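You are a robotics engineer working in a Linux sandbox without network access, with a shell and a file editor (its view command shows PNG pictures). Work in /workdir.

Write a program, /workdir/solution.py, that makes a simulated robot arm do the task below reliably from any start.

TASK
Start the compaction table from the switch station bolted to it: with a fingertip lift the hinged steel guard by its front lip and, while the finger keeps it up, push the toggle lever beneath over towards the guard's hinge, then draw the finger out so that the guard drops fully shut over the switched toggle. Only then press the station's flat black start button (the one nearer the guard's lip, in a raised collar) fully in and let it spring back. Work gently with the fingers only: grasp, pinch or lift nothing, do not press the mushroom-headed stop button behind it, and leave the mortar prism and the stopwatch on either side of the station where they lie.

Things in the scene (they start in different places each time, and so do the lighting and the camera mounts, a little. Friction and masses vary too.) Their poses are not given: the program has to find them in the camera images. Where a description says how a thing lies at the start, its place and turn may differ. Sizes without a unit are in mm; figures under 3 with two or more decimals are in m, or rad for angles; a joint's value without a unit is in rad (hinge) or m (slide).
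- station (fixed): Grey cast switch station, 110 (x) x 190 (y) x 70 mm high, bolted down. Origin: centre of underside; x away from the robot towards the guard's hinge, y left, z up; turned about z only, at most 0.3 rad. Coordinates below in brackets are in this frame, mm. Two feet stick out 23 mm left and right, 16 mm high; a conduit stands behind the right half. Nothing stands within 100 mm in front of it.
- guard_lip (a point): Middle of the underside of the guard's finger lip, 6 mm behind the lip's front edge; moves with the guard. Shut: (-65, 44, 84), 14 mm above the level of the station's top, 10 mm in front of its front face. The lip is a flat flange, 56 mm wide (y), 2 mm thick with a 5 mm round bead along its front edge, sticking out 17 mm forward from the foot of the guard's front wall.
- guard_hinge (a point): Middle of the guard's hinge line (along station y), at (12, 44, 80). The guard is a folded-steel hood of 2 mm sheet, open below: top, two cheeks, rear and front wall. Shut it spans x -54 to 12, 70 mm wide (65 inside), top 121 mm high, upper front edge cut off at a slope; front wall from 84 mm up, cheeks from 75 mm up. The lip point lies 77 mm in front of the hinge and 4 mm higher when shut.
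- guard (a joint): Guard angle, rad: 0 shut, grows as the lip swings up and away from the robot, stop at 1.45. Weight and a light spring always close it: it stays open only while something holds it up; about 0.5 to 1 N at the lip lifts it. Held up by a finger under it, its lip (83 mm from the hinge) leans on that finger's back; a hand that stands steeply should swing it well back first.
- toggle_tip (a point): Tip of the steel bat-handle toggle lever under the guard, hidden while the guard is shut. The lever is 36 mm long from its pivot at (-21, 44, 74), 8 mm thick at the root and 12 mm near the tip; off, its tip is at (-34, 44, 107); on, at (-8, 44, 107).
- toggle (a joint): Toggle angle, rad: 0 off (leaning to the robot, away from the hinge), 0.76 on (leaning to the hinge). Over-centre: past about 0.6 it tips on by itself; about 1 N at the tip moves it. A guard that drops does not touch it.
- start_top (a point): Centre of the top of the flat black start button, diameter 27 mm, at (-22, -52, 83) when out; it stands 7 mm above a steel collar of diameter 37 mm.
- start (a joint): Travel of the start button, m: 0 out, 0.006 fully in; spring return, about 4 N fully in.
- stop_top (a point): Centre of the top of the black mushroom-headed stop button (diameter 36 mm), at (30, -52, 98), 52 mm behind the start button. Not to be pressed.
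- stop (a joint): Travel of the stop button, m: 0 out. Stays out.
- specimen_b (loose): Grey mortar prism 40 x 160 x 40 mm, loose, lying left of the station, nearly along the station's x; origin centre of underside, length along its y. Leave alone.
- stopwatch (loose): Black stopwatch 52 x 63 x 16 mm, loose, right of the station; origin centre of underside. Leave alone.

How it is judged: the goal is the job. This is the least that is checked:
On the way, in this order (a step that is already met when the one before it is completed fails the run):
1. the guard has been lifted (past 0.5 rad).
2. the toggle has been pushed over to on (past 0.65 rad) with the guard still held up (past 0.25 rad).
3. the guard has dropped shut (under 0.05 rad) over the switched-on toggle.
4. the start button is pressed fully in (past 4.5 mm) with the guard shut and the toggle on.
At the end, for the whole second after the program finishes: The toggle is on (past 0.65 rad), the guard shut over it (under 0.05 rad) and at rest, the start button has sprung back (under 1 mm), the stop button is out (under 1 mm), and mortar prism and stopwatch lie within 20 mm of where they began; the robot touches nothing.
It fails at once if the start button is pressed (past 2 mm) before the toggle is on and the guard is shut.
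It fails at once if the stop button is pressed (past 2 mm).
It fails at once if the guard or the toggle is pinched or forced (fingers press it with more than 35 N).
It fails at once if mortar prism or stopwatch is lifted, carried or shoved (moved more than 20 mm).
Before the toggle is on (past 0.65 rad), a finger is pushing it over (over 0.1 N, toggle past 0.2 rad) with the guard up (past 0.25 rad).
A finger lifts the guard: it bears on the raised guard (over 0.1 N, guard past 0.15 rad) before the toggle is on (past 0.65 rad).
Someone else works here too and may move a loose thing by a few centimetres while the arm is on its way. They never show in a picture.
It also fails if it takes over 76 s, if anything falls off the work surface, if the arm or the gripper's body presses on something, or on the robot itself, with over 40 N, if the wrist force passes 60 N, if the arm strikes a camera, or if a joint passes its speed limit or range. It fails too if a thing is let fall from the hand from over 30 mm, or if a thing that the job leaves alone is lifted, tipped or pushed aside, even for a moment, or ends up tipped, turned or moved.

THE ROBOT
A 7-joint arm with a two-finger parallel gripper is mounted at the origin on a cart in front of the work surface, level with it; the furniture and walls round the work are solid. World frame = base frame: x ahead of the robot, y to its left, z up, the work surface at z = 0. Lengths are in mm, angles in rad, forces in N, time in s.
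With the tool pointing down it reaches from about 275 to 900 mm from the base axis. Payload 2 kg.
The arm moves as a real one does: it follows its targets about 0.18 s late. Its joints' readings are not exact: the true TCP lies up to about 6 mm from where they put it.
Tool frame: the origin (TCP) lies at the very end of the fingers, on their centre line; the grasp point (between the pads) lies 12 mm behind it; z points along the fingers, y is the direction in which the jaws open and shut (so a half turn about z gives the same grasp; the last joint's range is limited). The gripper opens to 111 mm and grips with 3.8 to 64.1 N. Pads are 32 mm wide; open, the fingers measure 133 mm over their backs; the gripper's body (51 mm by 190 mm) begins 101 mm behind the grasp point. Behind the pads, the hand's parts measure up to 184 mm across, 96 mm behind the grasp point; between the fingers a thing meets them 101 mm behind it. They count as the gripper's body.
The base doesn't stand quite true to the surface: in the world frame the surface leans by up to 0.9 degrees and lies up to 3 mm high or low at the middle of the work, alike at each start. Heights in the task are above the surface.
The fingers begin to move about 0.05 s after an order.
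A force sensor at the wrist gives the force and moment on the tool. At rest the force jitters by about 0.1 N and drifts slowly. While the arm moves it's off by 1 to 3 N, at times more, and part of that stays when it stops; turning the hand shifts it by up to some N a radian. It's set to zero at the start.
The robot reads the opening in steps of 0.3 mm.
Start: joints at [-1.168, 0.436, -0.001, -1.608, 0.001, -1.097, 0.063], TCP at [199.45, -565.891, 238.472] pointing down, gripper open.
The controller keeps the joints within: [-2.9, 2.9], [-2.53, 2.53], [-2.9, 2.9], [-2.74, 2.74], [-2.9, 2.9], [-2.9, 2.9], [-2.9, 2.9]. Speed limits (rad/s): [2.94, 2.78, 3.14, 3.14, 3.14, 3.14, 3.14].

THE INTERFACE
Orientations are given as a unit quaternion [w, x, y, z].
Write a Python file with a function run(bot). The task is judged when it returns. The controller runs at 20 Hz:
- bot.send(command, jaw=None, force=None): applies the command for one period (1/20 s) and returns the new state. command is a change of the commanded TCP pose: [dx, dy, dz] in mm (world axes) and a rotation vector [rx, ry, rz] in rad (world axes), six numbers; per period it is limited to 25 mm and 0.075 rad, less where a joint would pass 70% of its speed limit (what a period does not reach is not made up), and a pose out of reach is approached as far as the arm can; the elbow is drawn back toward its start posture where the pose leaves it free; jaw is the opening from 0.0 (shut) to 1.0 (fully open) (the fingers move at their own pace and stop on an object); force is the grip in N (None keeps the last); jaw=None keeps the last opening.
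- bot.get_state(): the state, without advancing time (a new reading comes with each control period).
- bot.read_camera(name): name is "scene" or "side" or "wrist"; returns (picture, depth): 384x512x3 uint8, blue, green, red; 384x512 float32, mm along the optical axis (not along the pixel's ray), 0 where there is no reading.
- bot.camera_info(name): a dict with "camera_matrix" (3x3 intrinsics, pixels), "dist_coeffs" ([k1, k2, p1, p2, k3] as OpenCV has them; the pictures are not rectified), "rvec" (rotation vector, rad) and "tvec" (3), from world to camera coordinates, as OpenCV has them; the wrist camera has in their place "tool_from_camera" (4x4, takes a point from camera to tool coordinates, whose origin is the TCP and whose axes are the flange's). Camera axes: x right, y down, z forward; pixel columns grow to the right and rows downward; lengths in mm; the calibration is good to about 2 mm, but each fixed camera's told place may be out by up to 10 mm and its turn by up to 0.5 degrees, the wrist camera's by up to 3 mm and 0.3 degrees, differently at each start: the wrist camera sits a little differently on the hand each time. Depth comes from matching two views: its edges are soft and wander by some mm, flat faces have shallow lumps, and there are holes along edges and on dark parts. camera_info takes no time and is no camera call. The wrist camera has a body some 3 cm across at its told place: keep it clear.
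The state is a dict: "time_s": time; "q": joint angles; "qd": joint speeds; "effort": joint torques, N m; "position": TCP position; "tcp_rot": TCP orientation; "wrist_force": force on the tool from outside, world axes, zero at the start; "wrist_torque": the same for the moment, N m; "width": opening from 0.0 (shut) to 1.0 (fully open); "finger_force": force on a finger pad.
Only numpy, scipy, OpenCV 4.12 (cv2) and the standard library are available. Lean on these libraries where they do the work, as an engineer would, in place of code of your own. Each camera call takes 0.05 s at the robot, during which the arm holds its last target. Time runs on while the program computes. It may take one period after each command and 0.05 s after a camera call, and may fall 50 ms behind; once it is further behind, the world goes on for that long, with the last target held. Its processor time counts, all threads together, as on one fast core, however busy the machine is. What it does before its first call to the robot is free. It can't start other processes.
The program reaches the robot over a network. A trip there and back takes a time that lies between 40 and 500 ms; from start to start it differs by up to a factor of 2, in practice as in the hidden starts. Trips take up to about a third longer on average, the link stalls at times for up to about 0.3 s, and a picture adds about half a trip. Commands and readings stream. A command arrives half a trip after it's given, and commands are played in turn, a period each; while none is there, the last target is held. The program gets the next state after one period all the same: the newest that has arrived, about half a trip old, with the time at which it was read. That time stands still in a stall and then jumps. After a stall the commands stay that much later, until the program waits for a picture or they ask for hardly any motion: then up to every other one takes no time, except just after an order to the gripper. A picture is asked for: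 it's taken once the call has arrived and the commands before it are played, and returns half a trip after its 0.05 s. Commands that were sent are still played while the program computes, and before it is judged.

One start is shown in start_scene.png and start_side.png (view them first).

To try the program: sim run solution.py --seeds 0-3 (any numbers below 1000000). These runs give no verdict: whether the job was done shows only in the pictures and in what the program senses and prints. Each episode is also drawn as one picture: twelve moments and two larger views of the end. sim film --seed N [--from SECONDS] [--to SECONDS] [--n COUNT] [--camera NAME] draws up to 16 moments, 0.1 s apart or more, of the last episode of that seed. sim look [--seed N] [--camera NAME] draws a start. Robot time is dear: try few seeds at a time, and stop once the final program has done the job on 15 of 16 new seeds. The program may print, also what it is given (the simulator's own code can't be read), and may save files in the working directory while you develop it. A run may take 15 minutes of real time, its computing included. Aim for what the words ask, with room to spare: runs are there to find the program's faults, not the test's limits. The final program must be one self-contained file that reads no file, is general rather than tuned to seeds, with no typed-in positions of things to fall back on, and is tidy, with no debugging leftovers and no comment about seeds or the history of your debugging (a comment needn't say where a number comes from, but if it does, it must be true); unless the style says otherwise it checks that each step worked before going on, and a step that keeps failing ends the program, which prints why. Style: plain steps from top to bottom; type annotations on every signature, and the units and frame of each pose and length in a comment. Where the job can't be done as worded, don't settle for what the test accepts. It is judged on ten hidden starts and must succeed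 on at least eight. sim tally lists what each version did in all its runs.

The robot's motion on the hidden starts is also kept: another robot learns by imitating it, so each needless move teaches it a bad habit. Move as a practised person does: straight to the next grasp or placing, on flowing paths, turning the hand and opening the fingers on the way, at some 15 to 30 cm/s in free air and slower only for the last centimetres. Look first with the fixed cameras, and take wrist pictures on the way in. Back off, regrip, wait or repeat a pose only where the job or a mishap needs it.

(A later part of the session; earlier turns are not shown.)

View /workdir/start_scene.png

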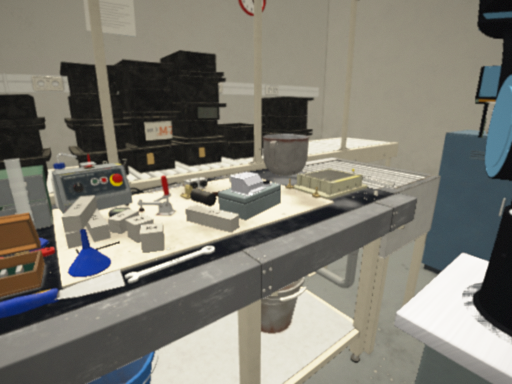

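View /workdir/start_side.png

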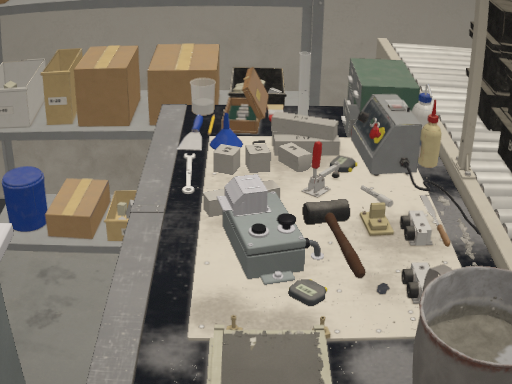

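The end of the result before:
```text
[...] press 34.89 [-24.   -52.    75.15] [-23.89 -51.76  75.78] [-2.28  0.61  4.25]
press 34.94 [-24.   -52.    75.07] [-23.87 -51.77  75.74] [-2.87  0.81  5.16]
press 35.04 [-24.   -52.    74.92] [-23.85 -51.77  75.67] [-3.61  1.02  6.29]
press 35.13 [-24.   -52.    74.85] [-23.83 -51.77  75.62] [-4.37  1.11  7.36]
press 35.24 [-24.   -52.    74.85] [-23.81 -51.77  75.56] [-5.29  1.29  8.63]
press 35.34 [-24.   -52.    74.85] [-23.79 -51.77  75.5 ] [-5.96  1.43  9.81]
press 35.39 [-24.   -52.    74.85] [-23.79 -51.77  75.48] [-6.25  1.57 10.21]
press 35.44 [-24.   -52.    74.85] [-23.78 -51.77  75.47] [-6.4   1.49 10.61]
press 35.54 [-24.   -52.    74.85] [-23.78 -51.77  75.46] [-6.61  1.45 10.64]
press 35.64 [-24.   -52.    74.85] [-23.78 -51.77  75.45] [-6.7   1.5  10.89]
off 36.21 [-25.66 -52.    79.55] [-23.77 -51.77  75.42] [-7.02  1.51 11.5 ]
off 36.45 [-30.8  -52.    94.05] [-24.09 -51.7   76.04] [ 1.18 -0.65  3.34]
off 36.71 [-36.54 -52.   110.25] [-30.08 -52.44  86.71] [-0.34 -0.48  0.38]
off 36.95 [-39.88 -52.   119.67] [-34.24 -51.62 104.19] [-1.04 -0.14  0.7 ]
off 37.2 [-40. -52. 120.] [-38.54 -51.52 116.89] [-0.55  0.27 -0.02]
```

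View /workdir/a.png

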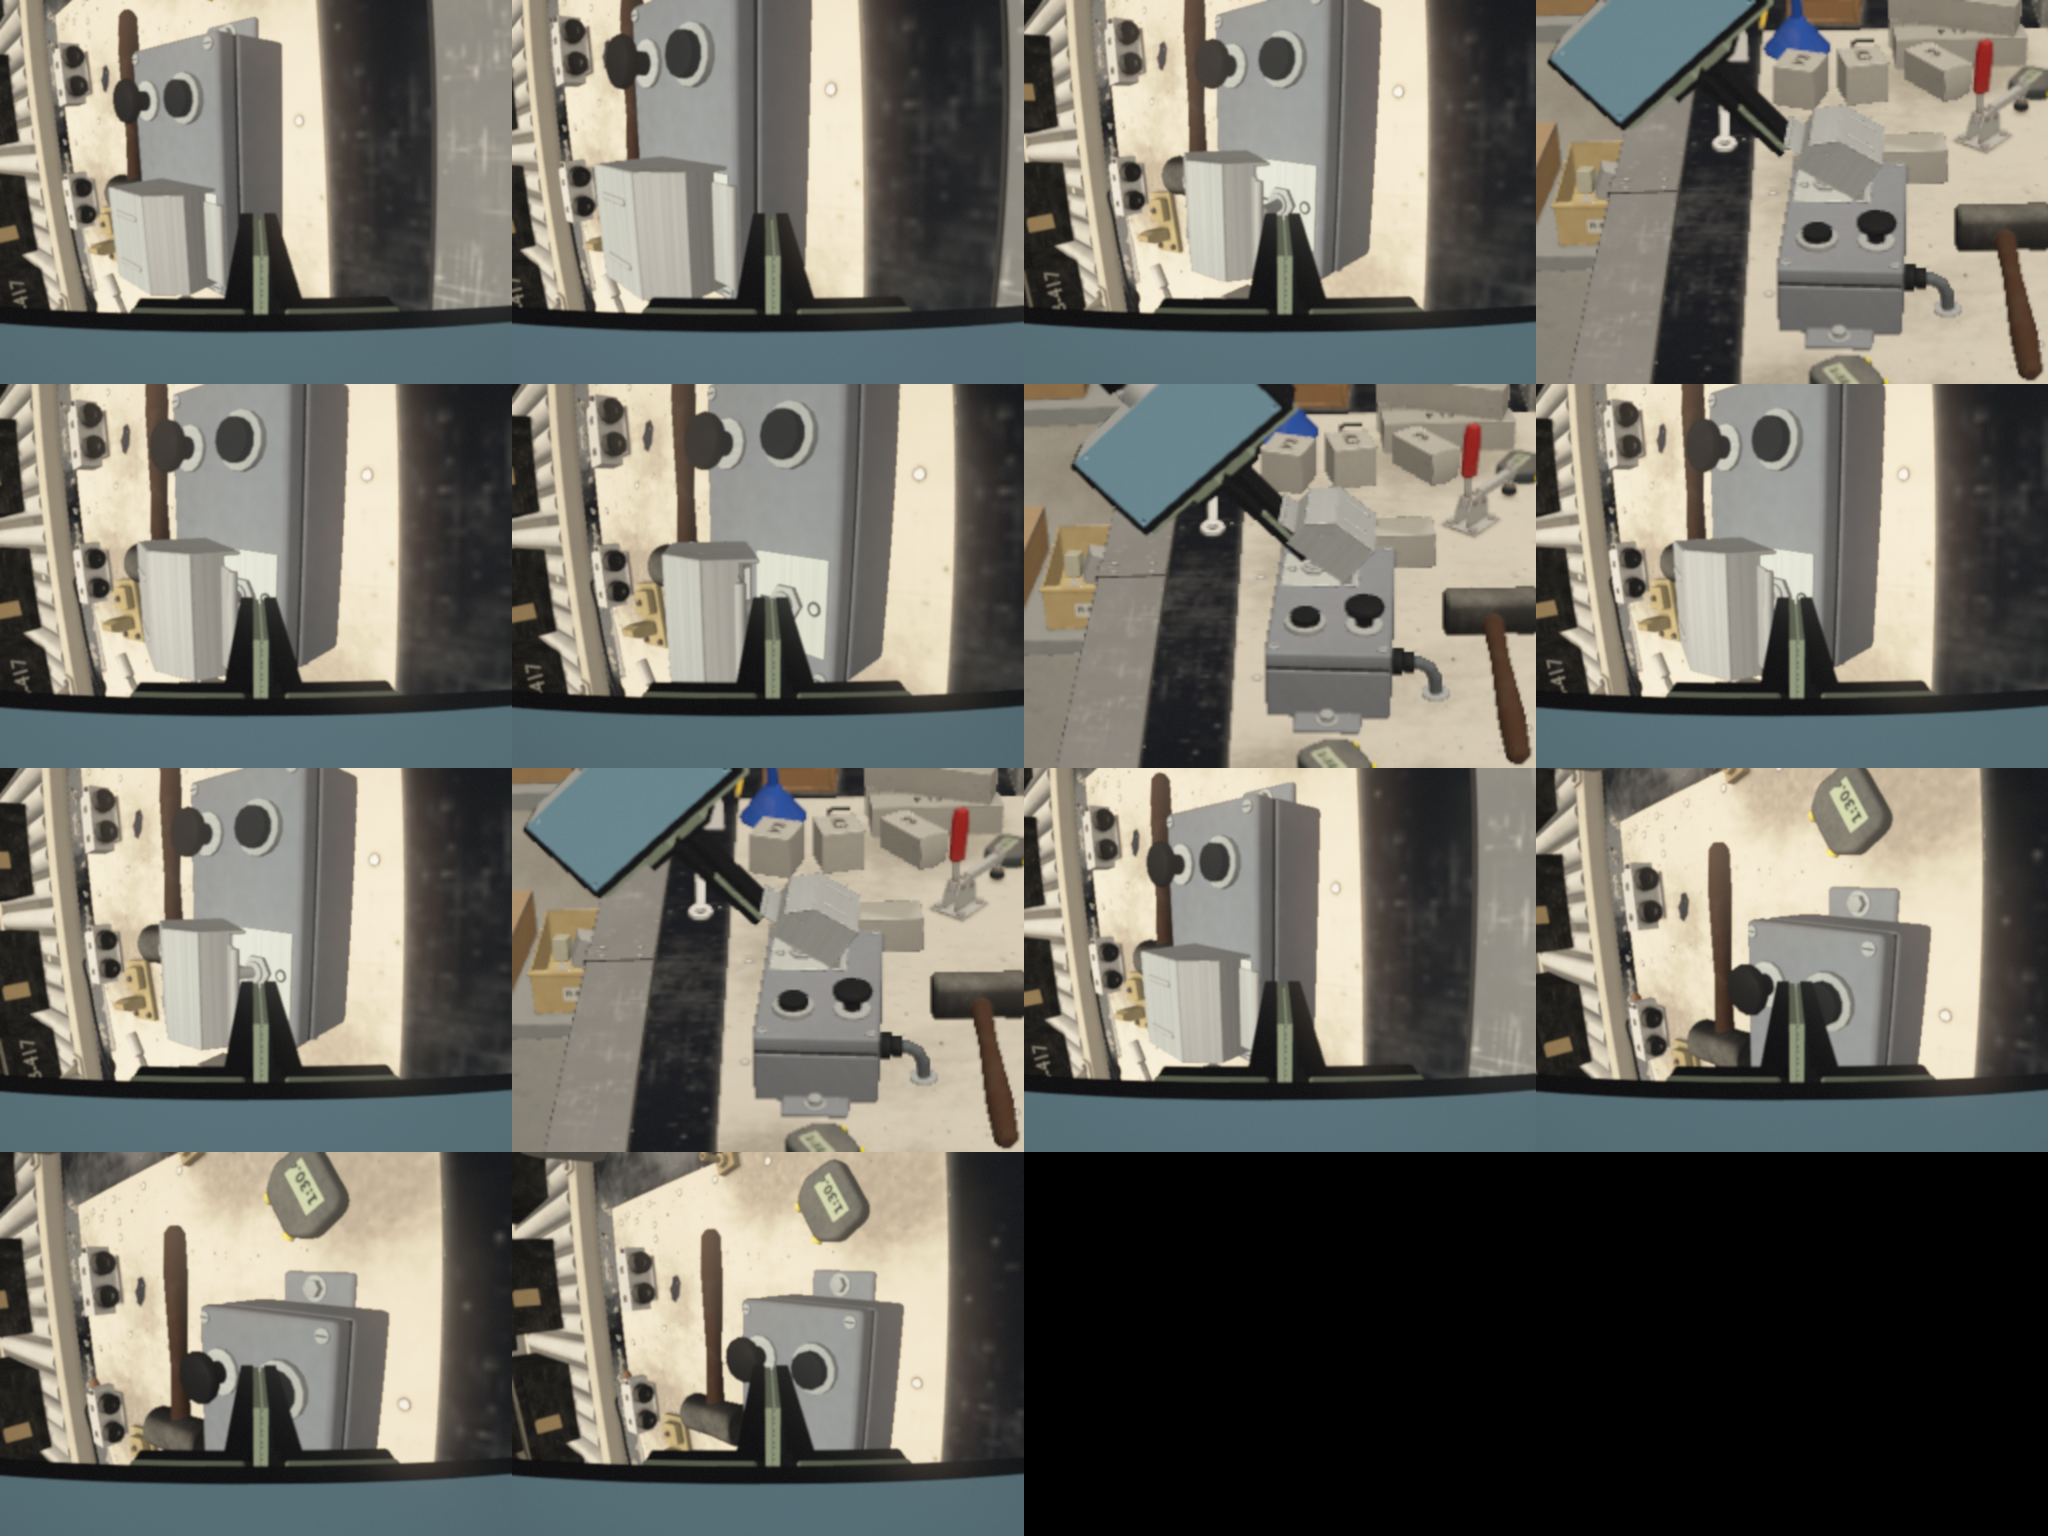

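```bash
cd /workdir; cat > solution.py <<'E'
"""Start the compaction table: lift the guard, switch the toggle on, let the guard shut, press start.

The shut fingers serve as one fingertip. The hand points forward and down with one finger above
the other, so the tip has an upper edge, which lifts the lip and pushes the toggle, and a lower
edge, which presses the button.

Lengths are in mm, angles in rad, forces in N, times in s. Frames:
  world    the robot's base: x ahead, y left, z up
  station  centre of its underside: x towards the guard's hinge, y left, z up
  tool     the TCP: z along the fingers, y along the jaws' travel, x towards the wrist camera
"""
from typing import Any, NamedTuple

import cv2
import numpy as np
from numpy.typing import ArrayLike
from scipy.interpolate import PchipInterpolator
from scipy.optimize import least_squares
from scipy.spatial.transform import Rotation, Slerp

PERIOD = 0.05  # s, one control period
TRIES = 3  # attempts at a step before giving up

# The station (mm, station frame); boxes are given by their low and high corners.
HOUSING = ((-55, -95, -20), (55, 95, 70))  # continued below the surface: it has no visible bottom
HOOD = ((-54, 9, 70), (12, 79, 121))  # the shut guard
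HOOD_SLOPE = ((-54, 0, 104), (-0.648, 0, 0.762))  # a point on its cut-off edge, and the normal
HINGE = np.array([12.0, 44.0, 80.0])
START_TOP = np.array([-22.0, -52.0, 83.0])

# The hand.
OPEN_PAD = ((-16, 55.5, -60), (16, 66.5, 0))  # mm, tool frame: padded end of the open +y finger
OPEN_SHANK = ((-16, 58.5, -110), (16, 66.5, 0))  # mm, tool frame: that finger without its pad
UPPER_EDGE = np.array([0.0, -11.0, 0.0])  # mm, tool frame: edges of the shut fingertip
LOWER_EDGE = np.array([0.0, 11.0, 0.0])
PITCH = 0.82  # rad, fingers below the level; a flatter hand folds the elbow to its limit
HAND = Rotation.from_euler("YZ", [np.pi / 2 + PITCH, 1.5 * np.pi])  # tool in the station frame
GRIP = 20.0  # N, keeps the fingers together

# Paths of a fingertip edge: rows of x, y, z (mm, station frame) and the speed there (mm/s).
VIEWPOINT = (-104, 28, 98)  # upper edge, clear of the lip even if the fixed cameras are 20 mm out
LIFT_GUARD = ((-82, 41, 73, 120), (-67, 44, 63, 50), (-60.5, 44, 68, 40), (-59, 44, 85, 70),
              (-55, 44, 102, 90), (-48, 44, 118, 90))  # upper edge
PUSH_TOGGLE = ((-45.5, 44, 104, 70), (-39, 44, 98, 40), (-26, 44, 98, 35),
               (-18.5, 44, 98, 15))  # upper edge
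DRAW_OUT = ((-45, 44, 93, 100), (-69, 43, 83, 70), (-88, 32, 84, 100))  # upper edge
PRESS_START = ((-92, -8, 86, 170), (-62, -40, 98, 170), (-32, -51, 96, 90), (-23, -52, 87, 35),
               (-23, -52, 78, 15))  # lower edge
RELEASE_START = ((-25, -52, 90, 60), (-42, -52, 120, 150))  # lower edge

# Where a fingertip edge meets the end stops (mm, station frame), and the force that tells it (N).
TOGGLE_STOP_X, TOGGLE_STOP_FORCE = -16.5, 3.5
START_STOP_Z, START_STOP_FORCE = 76.5, 6.5
STOP_TOLERANCE = 3.0  # mm

GUARD_UP, GUARD_SHUT = 0.5, 0.04  # rad
TRAVEL_SPEED = 280.0  # mm/s
FEEL_SPEED = 2.5  # mm/s
FEEL_LEAD = 1.6  # mm the target may run ahead of the readings, which bounds the force
ACCELERATION = 450.0  # mm/s^2
BLOCKED_FORCE = 15.0  # N against the direction of travel


class StepFailed(Exception):
    """A step of the job did not work; the message says why."""


class Pose(NamedTuple):
    """A frame in the world frame."""

    position: np.ndarray  # mm
    rotation: Rotation

    def to_world(self, points: ArrayLike) -> np.ndarray:
        """Points (mm) from this frame to the world frame."""
        return self.rotation.apply(points) + self.position

    def to_local(self, points: np.ndarray) -> np.ndarray:
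        """Points (mm) from the world frame to this frame."""
        return self.rotation.inv().apply(points - self.position)


def tcp_pose(state: dict) -> Pose:
    """The TCP's pose (mm, world frame) as the robot reads it."""
    return Pose(np.array(state["position"]), Rotation.from_quat(state["tcp_rot"], scalar_first=True))


# ---------------------------------------------------------------- seeing

def read_points(bot: Any, camera: str) -> np.ndarray:
    """Take a depth picture; its points in mm, tool frame for the wrist camera, else world frame."""
    depth = bot.read_camera(camera)[1]
    info = bot.camera_info(camera)
    rows, columns = np.nonzero(depth > 0)
    pixels = np.column_stack([columns, rows]).astype(float)[:, None]
    rays = cv2.undistortPoints(pixels, info["camera_matrix"], info["dist_coeffs"])[:, 0]
    points = np.column_stack([rays, np.ones(len(rays))]) * depth[rows, columns, None]
    if camera == "wrist":
        mount = info["tool_from_camera"]
        return points @ mount[:3, :3].T + mount[:3, 3]
    return (points - info["tvec"]) @ cv2.Rodrigues(info["rvec"])[0]


def thinned(points: np.ndarray, count: int) -> np.ndarray:
    """An even sample of at most `count` of the points."""
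    return points[::len(points) // count + 1]


def box_distance(points: np.ndarray, box: ArrayLike) -> np.ndarray:
    """Signed distance (mm) of points from a box given in the same frame."""
    low, high = np.asarray(box, float)
    outside = np.maximum(low - points, points - high)
    return np.linalg.norm(np.maximum(outside, 0), axis=1) + np.minimum(outside.max(axis=1), 0)


def hood_distance(points: np.ndarray) -> np.ndarray:
    """Signed distance (mm) of points (mm, station frame) from the shut guard."""
    return np.maximum(box_distance(points, HOOD), (points - HOOD_SLOPE[0]) @ HOOD_SLOPE[1])


def station_distance(points: np.ndarray) -> np.ndarray:
    """Signed distance (mm) of points (mm, station frame) from the station with its guard shut."""
    return np.minimum(box_distance(points, HOUSING), hood_distance(points))


def measure_camera_shift(points: np.ndarray) -> np.ndarray:
    """The shift (mm, tool frame) that lays wrist points (mm, tool frame) on the open fingers."""
    x, y, z = points.T
    fingers = thinned(points[(abs(x) < 25) & (abs(abs(y) - 60) < 12) & (z > -85) & (z < -12)], 5000)
    if len(fingers) < 500:
        raise StepFailed("the wrist camera does not see the open fingers")

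    def misfit(shift: np.ndarray) -> np.ndarray:
        mirrored = fingers + shift
        mirrored[:, 1] = abs(mirrored[:, 1])
        return np.minimum(box_distance(mirrored, OPEN_PAD), box_distance(mirrored, OPEN_SHANK))

    return least_squares(misfit, np.zeros(3), loss="cauchy", f_scale=0.5).x


def search_station(points: np.ndarray) -> Pose:
    """The station's rough pose: its height pattern, matched to points (mm, world frame)."""
    cell, corner, shape = 4.0, np.array([300.0, -500.0]), (175, 250)  # mm, world: the area searched
    index = np.floor((points[:, :2] - corner) / cell).astype(int)
    inside = ((index >= 0) & (index < shape)).all(axis=1)
    height = np.full(shape, np.nan)
    np.fmax.at(height, tuple(index[inside].T), points[inside, 2])
    levels = np.dstack([height < 45, abs(height - 75) < 20, abs(height - 118) < 20]).astype(np.float32)

    half = 35  # cells from the pattern's centre to its border
    grid = np.moveaxis(np.mgrid[-half:half + 1, -half:half + 1, :1], 0, -1).reshape(-1, 3) * cell
    matches = []
    for yaw in np.linspace(-0.35, 0.35, 15):
        rotation = Rotation.from_euler("z", yaw)
        cells = rotation.inv().apply(grid) + (0, 0, 35)  # mm, station frame, at half its height
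        from_housing = box_distance(cells, HOUSING)
        pattern = np.zeros((len(grid), 3), np.float32)  # reward for each of the three levels
        pattern[from_housing < 28] = (0.3, -1, -1)
        pattern[from_housing < 0] = (-1, 1, -1)
        pattern[box_distance(cells + (0, 0, 60), HOOD) < 0] = (-1, 0, 2)
        scores = cv2.matchTemplate(levels, pattern.reshape(2 * half + 1, -1, 3), cv2.TM_CCORR)
        _, score, _, (column, row) = cv2.minMaxLoc(scores)
        centre = corner + (np.array([row, column]) + half + 0.5) * cell
        matches.append((score, Pose(np.append(centre, 0.0), rotation)))
    return max(matches, key=lambda match: match[0])[1]


def fit_station(points: np.ndarray, station: Pose, noises: tuple[float, ...], tilt: bool) -> Pose:
    """Refine the station's pose on points (mm, world frame), one pass per noise level (mm)."""
    turn_per_step = np.array([tilt, tilt, 1]) / 100  # rad per mm of the solver's step
    local = station.to_local(points)
    points = thinned(points[(abs(station_distance(local)) < 30) & (local[:, 2] > 22)], 4000)
    for noise in noises:
        local = station.to_local(points)
        local = local[abs(station_distance(local)) < 4 * noise]
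        if len(local) < 500:
            raise StepFailed("the station is not in the picture")

        def misfit(step: np.ndarray) -> np.ndarray:
            turn = Rotation.from_rotvec(step[3:] * turn_per_step)
            return station_distance(turn.inv().apply(local - step[:3]))

        step = least_squares(misfit, np.zeros(6), loss="cauchy", f_scale=noise, max_nfev=10).x
        station = Pose(station.to_world(step[:3]),
                       station.rotation * Rotation.from_rotvec(step[3:] * turn_per_step))
    if np.median(abs(station_distance(station.to_local(points)))) > 1.5 * noises[-1]:
        raise StepFailed("what the camera sees does not have the station's shape")
    return station


def guard_angle(points: np.ndarray, station: Pose) -> float:
    """The guard's angle (rad) that best explains the points (mm, world frame)."""
    spokes = station.to_local(points) - HINGE  # mm, station axes
    near = (abs(spokes[:, 1]) < 28) & (spokes[:, 2] > 8) & (np.linalg.norm(spokes, axis=1) < 90)
    spokes = thinned(spokes[near], 600)
    if len(spokes) < 100:
        raise StepFailed("the guard is not in the picture")
    angles = np.arange(-0.05, 1.45, 0.01)
    misfits = [np.minimum(abs(hood_distance(turn.apply(spokes) + HINGE)), 4).mean()
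               for turn in Rotation.from_rotvec(np.outer(-angles, (0, 1, 0)))]
    return float(angles[np.argmin(misfits)])


def start_travel(points: np.ndarray, station: Pose) -> float:
    """How far (mm) the start button is in, from points (mm, world frame)."""
    offsets = station.to_local(points) - START_TOP  # mm, station axes
    face = offsets[(np.linalg.norm(offsets[:, :2], axis=1) < 10) & (abs(offsets[:, 2]) < 10)]
    if len(face) < 20:
        raise StepFailed("the start button is not in the picture")
    return float(-np.median(face[:, 2]))


# ---------------------------------------------------------------- moving

def pace(path: np.ndarray, speeds: np.ndarray) -> np.ndarray:
    """The share (0..1) of a path's points (mm) passed in each period, from rest to rest (mm/s)."""
    lengths = np.linalg.norm(np.diff(path, axis=0), axis=1)
    along = np.append(0, np.cumsum(lengths))
    limits = np.r_[0, speeds[1:-1], 0]
    speeds = np.sqrt(np.min(limits ** 2 + 2 * ACCELERATION * abs(along[:, None] - along), axis=1))
    times = np.append(0, np.cumsum(2 * lengths / (speeds[1:] + speeds[:-1])))
    ticks = np.linspace(0, times[-1], int(times[-1] / PERIOD) + 2)[1:]
    return np.interp(ticks, times, np.linspace(0, 1, len(path)))


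def azimuth(vectors: np.ndarray) -> np.ndarray:
    """The direction (rad) of world vectors about the base axis."""
    return np.arctan2(vectors[..., 1], vectors[..., 0])


def tcp_for_edge(station: Pose, points: ArrayLike, edge: np.ndarray) -> np.ndarray:
    """TCP positions (mm, world) that put an edge (mm, tool) at the points (mm, station)."""
    return station.to_world(np.asarray(points) - HAND.apply(edge))


class Arm:
    """The robot with its commanded TCP pose (mm, world frame) and its wrist camera."""

    def __init__(self, bot: Any) -> None:
        self.bot = bot
        self.target = tcp_pose(bot.get_state())
        self.camera_shift = measure_camera_shift(read_points(bot, "wrist"))  # mm, tool frame
        self.rest_force = np.zeros(3)  # N, world axes: the reading at the last look

    def step(self, target: Pose) -> dict:
        """Command a TCP pose (mm, world frame) for one period, fingers shut; the newest state."""
        turn = (target.rotation * self.target.rotation.inv()).as_rotvec()
        command = np.r_[target.position - self.target.position, turn]
        self.target = target
        return self.bot.send(command, jaw=0.0, force=GRIP)

    def resistance(self, state: dict, direction: np.ndarray) -> float:
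        """The force (N) on the tool against a direction (world axes)."""
        return float((self.rest_force - state["wrist_force"]) @ direction / np.linalg.norm(direction))

    def follow(self, positions: np.ndarray, rotations: Rotation) -> None:
        """Play one TCP pose (mm, world frame) per period; back off and fail if blocked."""
        passed = [self.target]
        for position, rotation in zip(positions, rotations):
            state = self.step(Pose(position, rotation))
            if self.resistance(state, position - passed[-1].position) > BLOCKED_FORCE:
                for pose in passed[:-20:-1]:
                    self.step(pose)
                raise StepFailed("the hand ran into something")
            passed.append(self.target)

    def swing_to(self, station: Pose) -> None:
        """Swing from the start, pointing down, to the viewpoint in front of the station.

        The hand pitches early and takes the station's heading late, so that the wrist passes
        through its straight posture within the arm's plane and does not have to spin.
        """
        start = self.target.position  # mm, world frame, as are end, bend and path
        end = tcp_for_edge(station, VIEWPOINT, UPPER_EDGE)
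        bend = np.array([end[0], (start[1] + end[1]) / 2, end[2] + 50])
        share = np.linspace(0, 1, 400)[:, None]
        path = (1 - share) ** 2 * start + 2 * share * (1 - share) * bend + share ** 2 * end
        shares = pace(path, np.full(len(path), TRAVEL_SPEED))
        positions = PchipInterpolator(share[:, 0], path)(shares)

        first = azimuth(self.target.rotation.apply((1, 0, 0))) - azimuth(start)
        last = azimuth(station.rotation.apply((1, 0, 0))) - azimuth(end)
        heading = azimuth(positions) + first + (last - first) * shares ** 4
        lean = np.pi - (np.pi / 2 - PITCH) * shares * (2 - shares)
        roll = np.pi + np.pi / 2 * shares
        self.follow(positions, Rotation.from_euler("ZYZ", np.column_stack([heading, lean, roll])))

    def glide(self, station: Pose, waypoints: ArrayLike, edge: np.ndarray) -> None:
        """Take an edge (mm, tool frame) smoothly through waypoints (mm, mm/s, station frame)."""
        waypoints = np.asarray(waypoints, float)
        knots = np.vstack([station.to_local(self.target.position) + HAND.apply(edge), waypoints[:, :3]])
        along = np.append(0, np.cumsum(np.linalg.norm(np.diff(knots, axis=0), axis=1)))
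        along /= along[-1]
        curve = PchipInterpolator(along, knots)
        share = np.linspace(0, 1, 200)
        shares = pace(curve(share), np.interp(share, along[1:], waypoints[:, 3]))
        turn = Slerp([0, 1], Rotation.concatenate([self.target.rotation, station.rotation * HAND]))
        self.follow(tcp_for_edge(station, curve(shares), edge), turn(shares))

    def feel_for_stop(self, direction: np.ndarray, force: float, reach: float) -> np.ndarray | None:
        """Creep along a unit direction (world axes), at most `reach` (mm), until `force` (N) resists.

        Returns the TCP's position there (mm, world frame), or None if nothing resisted.
        """
        origin, rotation = self.target
        state = self.bot.get_state()
        advance = 0.0  # mm from the origin
        for _ in range(round((reach / FEEL_SPEED + 2.0) / PERIOD)):
            reached = (state["position"] - origin) @ direction  # mm from the origin
            if self.resistance(state, direction) > (force if reached > -1 else BLOCKED_FORCE):
                return state["position"]
            advance = max(advance, min(advance + FEEL_SPEED * PERIOD, reached + FEEL_LEAD, reach))
            state = self.step(Pose(origin + advance * direction, rotation))
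        return None

    def look(self, settle: float = 0.15) -> np.ndarray:
        """Wait `settle` (s), then take a wrist picture; its points (mm, world) without the hand."""
        for _ in range(round(settle / PERIOD)):
            self.step(self.target)
        points = read_points(self.bot, "wrist") + self.camera_shift  # mm, tool frame
        state = self.bot.get_state()
        self.rest_force = np.array(state["wrist_force"])
        x, y, z = points.T
        hand = (z < -85) | ((abs(x) < 22) & (abs(y) < 16) & (z < 10))
        return tcp_pose(state).to_world(points[~hand])

    def adopt_reading(self) -> None:
        """At rest, take the read pose for the commanded one, in case the arm fell short of it."""
        self.target = tcp_pose(self.bot.get_state())


# ---------------------------------------------------------------- the job

def find_station(bot: Any) -> Pose:
    """The station's pose (mm, world frame) from the fixed cameras, good to about 10 mm."""
    points = np.vstack([read_points(bot, "scene"), read_points(bot, "side")])
    station = fit_station(points, search_station(points), noises=(5.0, 4.0), tilt=False)
    return Pose(station.position * (1, 1, 0), station.rotation)  # it stands on the surface


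def lift_guard(arm: Arm, station: Pose) -> bool:
    """Scoop the lip up with the fingertip; whether the guard is seen to be up."""
    arm.glide(station, LIFT_GUARD, UPPER_EDGE)
    angle = guard_angle(arm.look(), station)
    print(f"guard lifted to {angle:.2f} rad")
    return angle > GUARD_UP


def push_toggle(arm: Arm, station: Pose) -> bool:
    """Push the toggle over, the guard riding on the finger; whether its end stop was felt."""
    arm.glide(station, PUSH_TOGGLE, UPPER_EDGE)
    reach = TOGGLE_STOP_X + STOP_TOLERANCE - PUSH_TOGGLE[-1][0]  # mm
    contact = arm.feel_for_stop(station.rotation.apply((1, 0, 0)), TOGGLE_STOP_FORCE, reach)
    if contact is None:
        print("the toggle's end stop was not felt")
        return False
    x = (station.to_local(contact) + HAND.apply(UPPER_EDGE))[0]  # mm, station frame
    print(f"toggle stopped the finger at x = {x:.1f} mm")
    return abs(x - TOGGLE_STOP_X) < STOP_TOLERANCE


def draw_out(arm: Arm, station: Pose) -> np.ndarray:
    """Draw the finger out and see the guard shut; the points seen (mm, world frame)."""
    arm.glide(station, DRAW_OUT, UPPER_EDGE)
    for _ in range(TRIES):
        points = arm.look()
        angle = guard_angle(points, station)
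        print(f"guard dropped to {angle:.2f} rad")
        if angle < GUARD_SHUT:
            return points
    raise StepFailed("the guard does not drop shut")


def press_start(arm: Arm, station: Pose, path: ArrayLike) -> bool:
    """Press start along a path (mm, station frame) and let go; whether its end stop was felt."""
    arm.glide(station, path, LOWER_EDGE)
    reach = PRESS_START[-1][2] - (START_STOP_Z - STOP_TOLERANCE)  # mm
    contact = arm.feel_for_stop(station.rotation.apply((0, 0, -1)), START_STOP_FORCE, reach)
    arm.glide(station, RELEASE_START, LOWER_EDGE)
    if contact is None:
        print("the start button's end stop was not felt")
        return False
    z = (station.to_local(contact) + HAND.apply(LOWER_EDGE))[2]  # mm, station frame
    print(f"start button stopped the finger at z = {z:.1f} mm")
    return abs(z - START_STOP_Z) < STOP_TOLERANCE


def start_table(bot: Any) -> None:
    """Do the job step by step; raises StepFailed at a step that does not work."""
    # 1. Find the station with the fixed cameras, swing over to it and take a close look.
    station = find_station(bot)
    arm = Arm(bot)
    arm.swing_to(station)
    points = arm.look(settle=0.35)
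    arm.adopt_reading()

    # 2. Lift the guard, push the toggle on and let the guard shut over it.
    for _ in range(TRIES):
        station = fit_station(points, station, noises=(5.0, 2.0, 1.0), tilt=True)
        switched_on = lift_guard(arm, station) and push_toggle(arm, station)
        points = draw_out(arm, station)
        if switched_on:
            break
    else:
        raise StepFailed("the toggle could not be switched on under the lifted guard")

    # 3. Press the start button fully in; a further try starts from just above it.
    for attempt in range(TRIES):
        if press_start(arm, station, PRESS_START[-2:] if attempt else PRESS_START):
            break
    else:
        raise StepFailed("the start button could not be pressed fully in")

    # 4. See that it has sprung back.
    for _ in range(TRIES):
        travel = start_travel(arm.look(), station)
        print(f"start button released to {travel:.1f} mm")
        if travel < 3.0:  # mm, half of its stroke
            return
    raise StepFailed("the start button does not spring back")


def run(bot: Any) -> None:
    """Start the compaction table, or print why that was given up."""
    try:
        start_table(bot)
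        print("done: toggle on, guard shut, start pressed")
    except StepFailed as failure:
        print(f"stopped: {failure}")
E
cat > rec.py <<'E'

_run=run
def run(bot):
    import pickle,time
    L=[];C=[];S=[]
    class B:
        def send(s,c,**k):
            st=bot.send(c,**k);L.append((np.array(c),st));return st
        def get_state(s): return bot.get_state()
        def camera_info(s,n): return bot.camera_info(n)
        def read_camera(s,n):
            r=bot.read_camera(n);C.append((n,r,bot.camera_info(n),bot.get_state()));return r
    global fit_station
    f=fit_station
    def fit_station(*a,**k):
        r=f(*a,**k);S.append((r.position,r.rotation.as_rotvec()));print(r.position.round(1),r.rotation.as_rotvec().round(3));return r
    try: _run(B())
    finally:
        n='data/s%d.pkl'%(time.time()*1000%1e9);pickle.dump((L,C,S),open(n,'wb'))
        q=np.array([s['q'] for _,s in L]);print(n,q.min(0).round(2),q.max(0).round(2))
E
python3 - <<'E'
import solution as s,pickle,glob,numpy as np,time
print(s.HAND.apply(s.UPPER_EDGE))
log,pics,o,S,t=pickle.load(open(sorted(glob.glob('data/r*.pkl'))[-1],'rb'))
class B:
    def read_camera(b,n): b.p=b.q.pop(0);return b.p[2]
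    def camera_info(b,n): return b.p[3]
    def get_state(b): return b.p[4]
    def send(b,*a,**k): pass
b=B();b.q=pics[1:3];t0=time.time();st=s.find_station(b);print(st.position,time.time()-t0)
b.q=[pics[0]];a=s.Arm(b);print(a.camera_shift,t)
b.q=[pics[3]];t0=time.time();st=s.fit_station(a.look(),st,(5.,2.,1.),True);print(st.position,o,time.time()-t0)
for p in pics[3:]:
    if p[1]=='wrist':
        b.q=[p];P=a.look();r=[]
        for f in (s.guard_angle,s.start_travel):
            try:r.append(round(f(P,st),2))
            except s.StepFailed as e:r.append(e)
        print(p[0],r)
E
cat solution.py rec.py > dev.py
```

```text
[8.04260413e+00 2.13717932e-15 7.50443328e+00]
[649.87556444  45.93655436  -0.        ] 0.20935463905334473
[1.40252823 1.63047962 0.21118762] [1.41251431 1.62940248 0.25489562]
[644.53653965  41.20581747   3.18212984] [644.51344779  41.13481398   3.15954383] 0.08177947998046875
look [0.0, 0.08]
under [0.02, -0.69]
up [0.56, -0.98]
pre [0.43, -0.69]
on [0.68, -0.83]
post [0.43, -0.81]
up2 [0.56, -0.48]
shut [0.01, -0.35]
over [StepFailed('the guard is not in the picture'), 0.27]
in [StepFailed('the guard is not in the picture'), StepFailed('the start button is not in the picture')]
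end [StepFailed('the guard is not in the picture'), 0.76]
```

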